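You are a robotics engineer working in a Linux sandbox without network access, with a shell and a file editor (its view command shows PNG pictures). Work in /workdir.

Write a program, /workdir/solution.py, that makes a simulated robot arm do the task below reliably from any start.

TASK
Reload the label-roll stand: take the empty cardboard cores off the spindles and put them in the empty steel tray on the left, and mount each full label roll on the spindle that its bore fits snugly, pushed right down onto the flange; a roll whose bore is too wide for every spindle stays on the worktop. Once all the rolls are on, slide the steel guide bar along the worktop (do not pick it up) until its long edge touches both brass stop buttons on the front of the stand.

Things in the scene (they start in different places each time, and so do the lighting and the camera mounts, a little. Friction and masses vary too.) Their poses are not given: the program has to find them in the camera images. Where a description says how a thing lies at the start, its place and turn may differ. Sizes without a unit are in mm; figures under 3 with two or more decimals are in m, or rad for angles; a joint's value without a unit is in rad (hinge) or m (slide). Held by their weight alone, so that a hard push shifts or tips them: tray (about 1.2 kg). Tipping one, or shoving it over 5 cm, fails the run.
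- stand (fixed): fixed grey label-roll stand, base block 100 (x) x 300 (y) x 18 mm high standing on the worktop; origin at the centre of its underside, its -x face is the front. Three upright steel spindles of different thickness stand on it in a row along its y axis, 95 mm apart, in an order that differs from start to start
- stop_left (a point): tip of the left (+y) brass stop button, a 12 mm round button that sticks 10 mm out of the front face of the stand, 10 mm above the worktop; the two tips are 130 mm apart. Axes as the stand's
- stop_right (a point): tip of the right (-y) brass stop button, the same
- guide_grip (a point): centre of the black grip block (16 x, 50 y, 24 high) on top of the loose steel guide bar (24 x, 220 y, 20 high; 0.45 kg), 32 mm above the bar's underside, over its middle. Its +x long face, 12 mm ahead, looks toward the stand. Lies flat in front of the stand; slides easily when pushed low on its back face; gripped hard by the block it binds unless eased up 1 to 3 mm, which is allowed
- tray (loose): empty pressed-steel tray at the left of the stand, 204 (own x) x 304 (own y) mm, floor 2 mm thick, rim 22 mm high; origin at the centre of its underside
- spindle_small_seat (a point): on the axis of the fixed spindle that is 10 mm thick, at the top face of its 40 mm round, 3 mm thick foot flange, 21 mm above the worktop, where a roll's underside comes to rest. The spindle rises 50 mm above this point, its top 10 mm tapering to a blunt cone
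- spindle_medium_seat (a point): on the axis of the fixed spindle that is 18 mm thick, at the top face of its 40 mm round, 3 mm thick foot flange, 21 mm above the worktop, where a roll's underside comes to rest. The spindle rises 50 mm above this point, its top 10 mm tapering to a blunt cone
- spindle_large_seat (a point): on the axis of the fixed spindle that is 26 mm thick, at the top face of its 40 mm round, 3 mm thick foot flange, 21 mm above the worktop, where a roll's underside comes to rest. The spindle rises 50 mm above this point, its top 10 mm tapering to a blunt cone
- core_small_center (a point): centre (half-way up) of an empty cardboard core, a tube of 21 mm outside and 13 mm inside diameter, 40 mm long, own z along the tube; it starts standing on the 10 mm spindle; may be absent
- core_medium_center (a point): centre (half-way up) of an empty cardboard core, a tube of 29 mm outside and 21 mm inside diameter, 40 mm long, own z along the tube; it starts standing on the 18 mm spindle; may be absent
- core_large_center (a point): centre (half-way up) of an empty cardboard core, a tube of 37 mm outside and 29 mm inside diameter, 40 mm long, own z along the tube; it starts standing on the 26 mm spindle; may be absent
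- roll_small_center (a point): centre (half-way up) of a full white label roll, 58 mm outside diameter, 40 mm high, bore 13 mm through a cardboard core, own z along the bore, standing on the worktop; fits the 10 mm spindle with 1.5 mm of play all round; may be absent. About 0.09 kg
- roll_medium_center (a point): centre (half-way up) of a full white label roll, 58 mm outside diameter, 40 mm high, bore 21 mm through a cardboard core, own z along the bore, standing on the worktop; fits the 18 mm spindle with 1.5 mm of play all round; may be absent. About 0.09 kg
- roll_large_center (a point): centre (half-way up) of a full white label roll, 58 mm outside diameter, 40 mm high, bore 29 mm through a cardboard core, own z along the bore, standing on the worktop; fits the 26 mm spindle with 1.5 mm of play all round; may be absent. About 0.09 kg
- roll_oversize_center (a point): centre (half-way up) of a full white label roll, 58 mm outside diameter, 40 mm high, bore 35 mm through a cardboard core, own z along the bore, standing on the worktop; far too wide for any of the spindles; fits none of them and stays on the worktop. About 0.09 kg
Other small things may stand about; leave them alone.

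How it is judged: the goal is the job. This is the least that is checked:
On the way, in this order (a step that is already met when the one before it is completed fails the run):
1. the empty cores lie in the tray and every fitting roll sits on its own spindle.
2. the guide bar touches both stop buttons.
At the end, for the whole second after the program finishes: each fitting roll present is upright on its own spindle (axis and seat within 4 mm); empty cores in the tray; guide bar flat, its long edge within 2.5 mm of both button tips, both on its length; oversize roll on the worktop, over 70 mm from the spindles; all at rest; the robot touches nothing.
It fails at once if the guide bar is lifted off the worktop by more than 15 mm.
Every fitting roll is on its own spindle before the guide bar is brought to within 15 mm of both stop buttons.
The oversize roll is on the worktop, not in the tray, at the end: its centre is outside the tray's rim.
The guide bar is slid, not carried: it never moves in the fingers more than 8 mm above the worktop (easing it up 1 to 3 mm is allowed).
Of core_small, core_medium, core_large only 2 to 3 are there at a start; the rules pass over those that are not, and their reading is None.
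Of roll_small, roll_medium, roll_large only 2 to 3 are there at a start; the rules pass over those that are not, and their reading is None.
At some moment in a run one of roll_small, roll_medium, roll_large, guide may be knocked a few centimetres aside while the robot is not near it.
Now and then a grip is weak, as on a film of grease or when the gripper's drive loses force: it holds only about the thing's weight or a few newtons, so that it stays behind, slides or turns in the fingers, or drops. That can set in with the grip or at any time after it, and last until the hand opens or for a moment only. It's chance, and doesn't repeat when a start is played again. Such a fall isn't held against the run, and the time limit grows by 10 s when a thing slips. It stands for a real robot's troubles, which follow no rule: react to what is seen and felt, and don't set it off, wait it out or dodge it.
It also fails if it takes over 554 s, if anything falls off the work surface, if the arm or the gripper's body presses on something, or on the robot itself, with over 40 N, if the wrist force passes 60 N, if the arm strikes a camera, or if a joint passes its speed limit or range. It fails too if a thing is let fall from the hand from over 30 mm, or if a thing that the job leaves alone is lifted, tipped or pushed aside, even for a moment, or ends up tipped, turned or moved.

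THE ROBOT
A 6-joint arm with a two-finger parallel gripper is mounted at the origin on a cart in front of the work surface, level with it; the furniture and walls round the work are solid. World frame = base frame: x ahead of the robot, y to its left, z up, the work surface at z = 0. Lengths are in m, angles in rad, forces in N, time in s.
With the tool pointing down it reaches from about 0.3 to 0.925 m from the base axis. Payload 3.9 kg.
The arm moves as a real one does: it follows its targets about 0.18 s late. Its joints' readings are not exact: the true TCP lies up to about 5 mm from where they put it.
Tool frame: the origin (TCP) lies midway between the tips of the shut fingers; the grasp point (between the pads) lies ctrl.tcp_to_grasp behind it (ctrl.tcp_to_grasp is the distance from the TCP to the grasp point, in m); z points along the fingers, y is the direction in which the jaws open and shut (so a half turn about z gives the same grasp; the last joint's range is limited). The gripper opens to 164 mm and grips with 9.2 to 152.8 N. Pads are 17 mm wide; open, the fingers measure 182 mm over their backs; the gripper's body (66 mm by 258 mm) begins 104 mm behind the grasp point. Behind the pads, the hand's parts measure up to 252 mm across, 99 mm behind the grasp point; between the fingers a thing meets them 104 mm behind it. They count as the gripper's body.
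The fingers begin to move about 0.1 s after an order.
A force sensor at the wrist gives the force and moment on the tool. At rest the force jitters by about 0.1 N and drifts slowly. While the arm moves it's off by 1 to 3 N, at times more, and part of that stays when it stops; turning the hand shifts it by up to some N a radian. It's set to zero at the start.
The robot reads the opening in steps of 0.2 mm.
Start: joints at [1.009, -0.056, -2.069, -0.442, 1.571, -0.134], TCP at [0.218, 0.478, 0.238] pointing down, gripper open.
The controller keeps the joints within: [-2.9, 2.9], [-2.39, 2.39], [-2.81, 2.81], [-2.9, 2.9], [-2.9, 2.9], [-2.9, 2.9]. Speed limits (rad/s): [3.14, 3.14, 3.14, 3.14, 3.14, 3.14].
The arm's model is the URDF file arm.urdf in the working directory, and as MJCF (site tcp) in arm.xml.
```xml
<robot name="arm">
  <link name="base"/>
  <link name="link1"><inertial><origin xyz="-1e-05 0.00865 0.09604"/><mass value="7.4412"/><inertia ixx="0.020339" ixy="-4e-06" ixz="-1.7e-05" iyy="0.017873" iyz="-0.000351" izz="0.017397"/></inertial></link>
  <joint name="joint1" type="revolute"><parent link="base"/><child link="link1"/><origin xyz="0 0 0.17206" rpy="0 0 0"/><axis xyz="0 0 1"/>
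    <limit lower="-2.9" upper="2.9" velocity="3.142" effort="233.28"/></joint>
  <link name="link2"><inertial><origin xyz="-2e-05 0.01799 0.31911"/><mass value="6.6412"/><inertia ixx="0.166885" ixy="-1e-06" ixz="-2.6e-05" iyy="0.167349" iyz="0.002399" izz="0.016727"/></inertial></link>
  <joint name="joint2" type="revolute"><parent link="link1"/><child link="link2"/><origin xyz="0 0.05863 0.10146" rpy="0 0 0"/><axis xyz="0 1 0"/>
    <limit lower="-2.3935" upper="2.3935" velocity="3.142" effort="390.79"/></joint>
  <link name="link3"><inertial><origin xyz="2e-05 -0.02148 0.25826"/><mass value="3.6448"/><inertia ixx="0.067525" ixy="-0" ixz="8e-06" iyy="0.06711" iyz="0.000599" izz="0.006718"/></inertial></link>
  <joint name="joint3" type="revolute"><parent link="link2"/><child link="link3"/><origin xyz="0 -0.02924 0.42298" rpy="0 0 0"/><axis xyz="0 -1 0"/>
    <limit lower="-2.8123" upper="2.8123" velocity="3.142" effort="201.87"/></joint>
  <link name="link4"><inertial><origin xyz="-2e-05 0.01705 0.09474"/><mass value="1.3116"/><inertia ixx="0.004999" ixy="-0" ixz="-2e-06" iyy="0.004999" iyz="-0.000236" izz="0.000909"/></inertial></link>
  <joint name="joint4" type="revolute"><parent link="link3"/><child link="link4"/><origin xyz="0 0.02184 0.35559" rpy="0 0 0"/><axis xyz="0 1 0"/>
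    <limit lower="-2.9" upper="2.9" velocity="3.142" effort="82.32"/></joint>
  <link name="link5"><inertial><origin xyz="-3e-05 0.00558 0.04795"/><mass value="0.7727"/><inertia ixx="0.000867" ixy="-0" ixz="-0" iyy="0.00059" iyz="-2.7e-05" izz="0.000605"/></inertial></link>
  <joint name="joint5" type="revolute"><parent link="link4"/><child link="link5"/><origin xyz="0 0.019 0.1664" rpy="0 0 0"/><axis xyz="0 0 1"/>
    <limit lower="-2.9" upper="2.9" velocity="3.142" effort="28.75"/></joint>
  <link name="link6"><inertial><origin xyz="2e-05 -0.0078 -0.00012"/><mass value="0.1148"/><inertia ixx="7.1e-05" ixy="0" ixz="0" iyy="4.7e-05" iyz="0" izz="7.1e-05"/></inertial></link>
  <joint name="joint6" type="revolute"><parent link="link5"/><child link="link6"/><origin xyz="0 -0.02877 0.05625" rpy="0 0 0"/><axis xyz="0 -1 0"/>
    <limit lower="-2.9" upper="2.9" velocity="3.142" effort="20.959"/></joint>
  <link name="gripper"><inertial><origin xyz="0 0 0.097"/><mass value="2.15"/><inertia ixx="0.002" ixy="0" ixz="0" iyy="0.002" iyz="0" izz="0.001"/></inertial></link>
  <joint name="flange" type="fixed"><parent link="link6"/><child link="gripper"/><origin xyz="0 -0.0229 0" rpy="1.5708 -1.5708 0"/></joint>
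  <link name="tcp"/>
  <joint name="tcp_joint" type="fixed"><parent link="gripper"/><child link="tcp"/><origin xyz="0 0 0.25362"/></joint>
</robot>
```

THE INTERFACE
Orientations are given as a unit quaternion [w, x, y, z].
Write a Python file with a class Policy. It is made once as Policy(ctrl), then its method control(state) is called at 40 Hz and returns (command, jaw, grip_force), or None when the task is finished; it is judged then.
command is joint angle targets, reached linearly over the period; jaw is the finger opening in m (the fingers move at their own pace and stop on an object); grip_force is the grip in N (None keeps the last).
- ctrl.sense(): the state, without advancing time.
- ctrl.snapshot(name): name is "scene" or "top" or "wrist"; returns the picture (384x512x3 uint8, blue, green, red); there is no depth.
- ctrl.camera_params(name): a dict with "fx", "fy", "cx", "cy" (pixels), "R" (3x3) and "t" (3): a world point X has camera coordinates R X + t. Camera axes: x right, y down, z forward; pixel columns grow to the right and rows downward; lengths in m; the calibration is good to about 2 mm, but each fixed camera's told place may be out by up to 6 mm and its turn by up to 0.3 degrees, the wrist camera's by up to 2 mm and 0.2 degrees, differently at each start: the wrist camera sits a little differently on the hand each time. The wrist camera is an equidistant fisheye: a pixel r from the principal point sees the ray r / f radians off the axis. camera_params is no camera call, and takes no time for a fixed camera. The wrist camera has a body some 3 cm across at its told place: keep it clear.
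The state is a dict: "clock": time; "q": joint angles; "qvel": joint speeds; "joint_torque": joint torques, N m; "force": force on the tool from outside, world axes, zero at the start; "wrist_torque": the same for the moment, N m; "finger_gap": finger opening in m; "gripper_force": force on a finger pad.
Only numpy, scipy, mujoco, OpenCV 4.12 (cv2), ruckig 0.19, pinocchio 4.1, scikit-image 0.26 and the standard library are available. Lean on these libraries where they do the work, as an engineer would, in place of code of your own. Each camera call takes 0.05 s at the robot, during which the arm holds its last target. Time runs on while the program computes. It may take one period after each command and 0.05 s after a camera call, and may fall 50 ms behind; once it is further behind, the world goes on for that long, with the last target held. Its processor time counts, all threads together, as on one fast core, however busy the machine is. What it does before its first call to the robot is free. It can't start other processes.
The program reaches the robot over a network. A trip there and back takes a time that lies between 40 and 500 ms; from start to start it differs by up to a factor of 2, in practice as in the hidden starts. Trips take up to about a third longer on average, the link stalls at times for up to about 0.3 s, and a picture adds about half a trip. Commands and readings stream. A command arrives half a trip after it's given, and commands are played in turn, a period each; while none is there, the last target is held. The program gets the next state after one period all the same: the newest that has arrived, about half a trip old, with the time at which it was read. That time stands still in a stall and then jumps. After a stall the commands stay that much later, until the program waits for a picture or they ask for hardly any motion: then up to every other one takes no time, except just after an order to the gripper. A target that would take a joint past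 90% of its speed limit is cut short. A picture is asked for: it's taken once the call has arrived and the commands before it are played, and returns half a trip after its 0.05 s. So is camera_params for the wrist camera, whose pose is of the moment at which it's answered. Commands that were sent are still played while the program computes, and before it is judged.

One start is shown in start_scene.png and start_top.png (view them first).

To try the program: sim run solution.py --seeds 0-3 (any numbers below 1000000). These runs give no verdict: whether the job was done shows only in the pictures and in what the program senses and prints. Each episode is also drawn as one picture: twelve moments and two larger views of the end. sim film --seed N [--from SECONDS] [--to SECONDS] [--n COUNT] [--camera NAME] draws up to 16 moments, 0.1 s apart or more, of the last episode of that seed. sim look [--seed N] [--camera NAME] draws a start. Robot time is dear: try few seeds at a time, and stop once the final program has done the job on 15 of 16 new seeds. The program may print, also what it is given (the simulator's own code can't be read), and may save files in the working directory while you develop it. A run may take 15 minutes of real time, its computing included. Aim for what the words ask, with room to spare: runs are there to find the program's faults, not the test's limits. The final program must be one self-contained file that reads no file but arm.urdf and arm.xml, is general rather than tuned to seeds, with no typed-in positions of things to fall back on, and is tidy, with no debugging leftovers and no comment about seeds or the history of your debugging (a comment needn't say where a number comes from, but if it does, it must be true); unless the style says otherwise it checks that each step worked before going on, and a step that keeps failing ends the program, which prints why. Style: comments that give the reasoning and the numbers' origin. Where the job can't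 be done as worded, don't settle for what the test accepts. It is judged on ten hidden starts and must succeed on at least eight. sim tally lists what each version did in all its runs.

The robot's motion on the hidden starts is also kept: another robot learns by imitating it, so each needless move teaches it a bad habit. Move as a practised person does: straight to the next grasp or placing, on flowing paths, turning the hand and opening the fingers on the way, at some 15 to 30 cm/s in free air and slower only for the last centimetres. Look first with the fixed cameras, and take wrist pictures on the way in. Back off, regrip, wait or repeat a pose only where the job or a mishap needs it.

View /workdir/start_scene.png

View /workdir/start_top.png

```bash
cd /workdir; ls -la; cat arm.xml; sim --help; sim run --help; sim look --help; sim film --help; nproc
```

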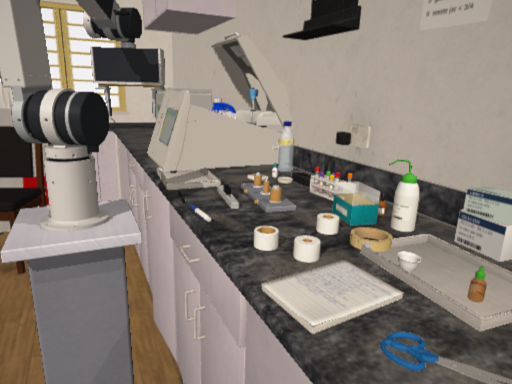

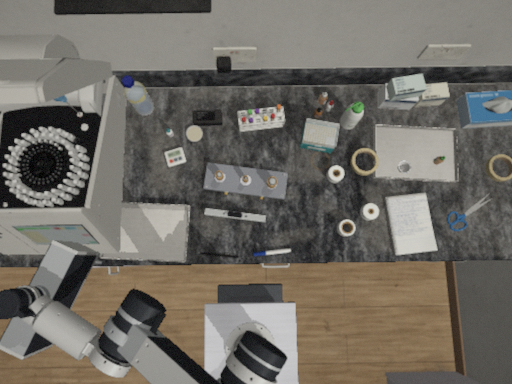

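```text
total 592
drwxr-xr-x  3 agent agent   4096 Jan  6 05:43 .
drwxr-xr-x 23 root  root    4096 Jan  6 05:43 ..
-rw-r--r--  1 agent agent   3058 Jan  1  1970 arm.urdf
-rw-r--r--  1 agent agent   2095 Jan  1  1970 arm.xml
drwxr-xr-x  2 agent agent   4096 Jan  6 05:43 pics
-rw-r--r--  1 agent agent 263255 Jan  1  1970 start_scene.png
-rw-r--r--  1 agent agent 317022 Jan  1  1970 start_top.png
<mujoco model="arm">
  <compiler angle="radian" eulerseq="XYZ"/>
  <worldbody>
    <body name="link1" pos="0 0 0.17206" euler="0 0 0">
      <joint name="joint1" axis="0 0 1" range="-2.9 2.9" armature="1.52"/>
      <inertial pos="-1e-05 0.00865 0.09604" mass="7.4412" fullinertia="0.020339 0.017873 0.017397 -4e-06 -1.7e-05 -0.000351"/>
      <body name="link2" pos="0 0.05863 0.10146" euler="0 0 0">
        <joint name="joint2" axis="0 1 0" range="-2.3935 2.3935" armature="2.82"/>
        <inertial pos="-2e-05 0.01799 0.31911" mass="6.6412" fullinertia="0.166885 0.167349 0.016727 -1e-06 -2.6e-05 0.002399"/>
        <body name="link3" pos="0 -0.02924 0.42298" euler="0 0 0">
          <joint name="joint3" axis="0 -1 0" range="-2.8123 2.8123" armature="0.999"/>
          <inertial pos="2e-05 -0.02148 0.25826" mass="3.6448" fullinertia="0.067525 0.06711 0.006718 -0 8e-06 0.000599"/>
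          <body name="link4" pos="0 0.02184 0.35559" euler="0 0 0">
            <joint name="joint4" axis="0 1 0" range="-2.9 2.9" armature="0.495"/>
            <inertial pos="-2e-05 0.01705 0.09474" mass="1.3116" fullinertia="0.004999 0.004999 0.000909 -0 -2e-06 -0.000236"/>
            <body name="link5" pos="0 0.019 0.1664" euler="0 0 0">
              <joint name="joint5" axis="0 0 1" range="-2.9 2.9" armature="0.155"/>
              <inertial pos="-3e-05 0.00558 0.04795" mass="0.7727" fullinertia="0.000867 0.00059 0.000605 -0 -0 -2.7e-05"/>
              <body name="link6" pos="0 -0.02877 0.05625" euler="0 0 0">
                <joint name="joint6" axis="0 -1 0" range="-2.9 2.9" armature="0.115"/>
                <inertial pos="2e-05 -0.0078 -0.00012" mass="0.1148" fullinertia="7.1e-05 4.7e-05 7.1e-05 0 0 0"/>
                <body name="gripper" pos="0 -0.0229 0" euler="1.5708 -1.5708 0">
                  <inertial pos="0 0 0.097" mass="2.15" diaginertia="0.002 0.002 0.001"/>
                  <site name="tcp" pos="0 0 0.25362"/>
                </body>
              </body>
            </body>
          </body>
        </body>
      </body>
    </body>
  </worldbody>
</mujoco>usage: sim [-h] {run,look,film,tally} ...

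positional arguments:
  {run,look,film,tally}

options:
  -h, --help            show this help message and exit
usage: sim run [-h] [--seeds SEEDS] [--film] program

positional arguments:
  program

options:
  -h, --help     show this help message and exit
  --seeds SEEDS
  --film
usage: sim look [-h] [--seed SEED] [--camera CAMERA]

options:
  -h, --help       show this help message and exit
  --seed SEED
  --camera CAMERA
usage: sim film [-h] [--seed SEED] [--from START] [--to STOP] [--n N]
                [--camera CAMERA]

options:
  -h, --help       show this help message and exit
  --seed SEED
  --from START
  --to STOP
  --n N
  --camera CAMERA
4
```

```bash
cd /workdir; for s in 0 1 2 3; do sim look --seed $s; done; sim look --seed 0 --camera wrist; ls -la pics; python3 -c "import cv2, mujoco, ruckig, pinocchio; print(mujoco.__version__)"; python3 -c "import matplotlib"
```

```text
picture: /workdir/pics/look_1.png
picture: /workdir/pics/look_2.png
picture: /workdir/pics/look_3.png
picture: /workdir/pics/look_4.png
picture: /workdir/pics/look_5.png
total 1320
drwxr-xr-x 2 agent agent   4096 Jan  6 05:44 .
drwxr-xr-x 3 agent agent   4096 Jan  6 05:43 ..
-rw-r--r-- 1 agent agent 248202 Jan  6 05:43 look_1.png
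-rw-r--r-- 1 agent agent 262203 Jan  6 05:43 look_2.png
-rw-r--r-- 1 agent agent 262038 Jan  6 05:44 look_3.png
-rw-r--r-- 1 agent agent 259428 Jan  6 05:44 look_4.png
-rw-r--r-- 1 agent agent 299797 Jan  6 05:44 look_5.png
3.10.0
Traceback (most recent call last):
  File "<string>", line 1, in <module>
    import matplotlib
ModuleNotFoundError: No module named 'matplotlib'
```

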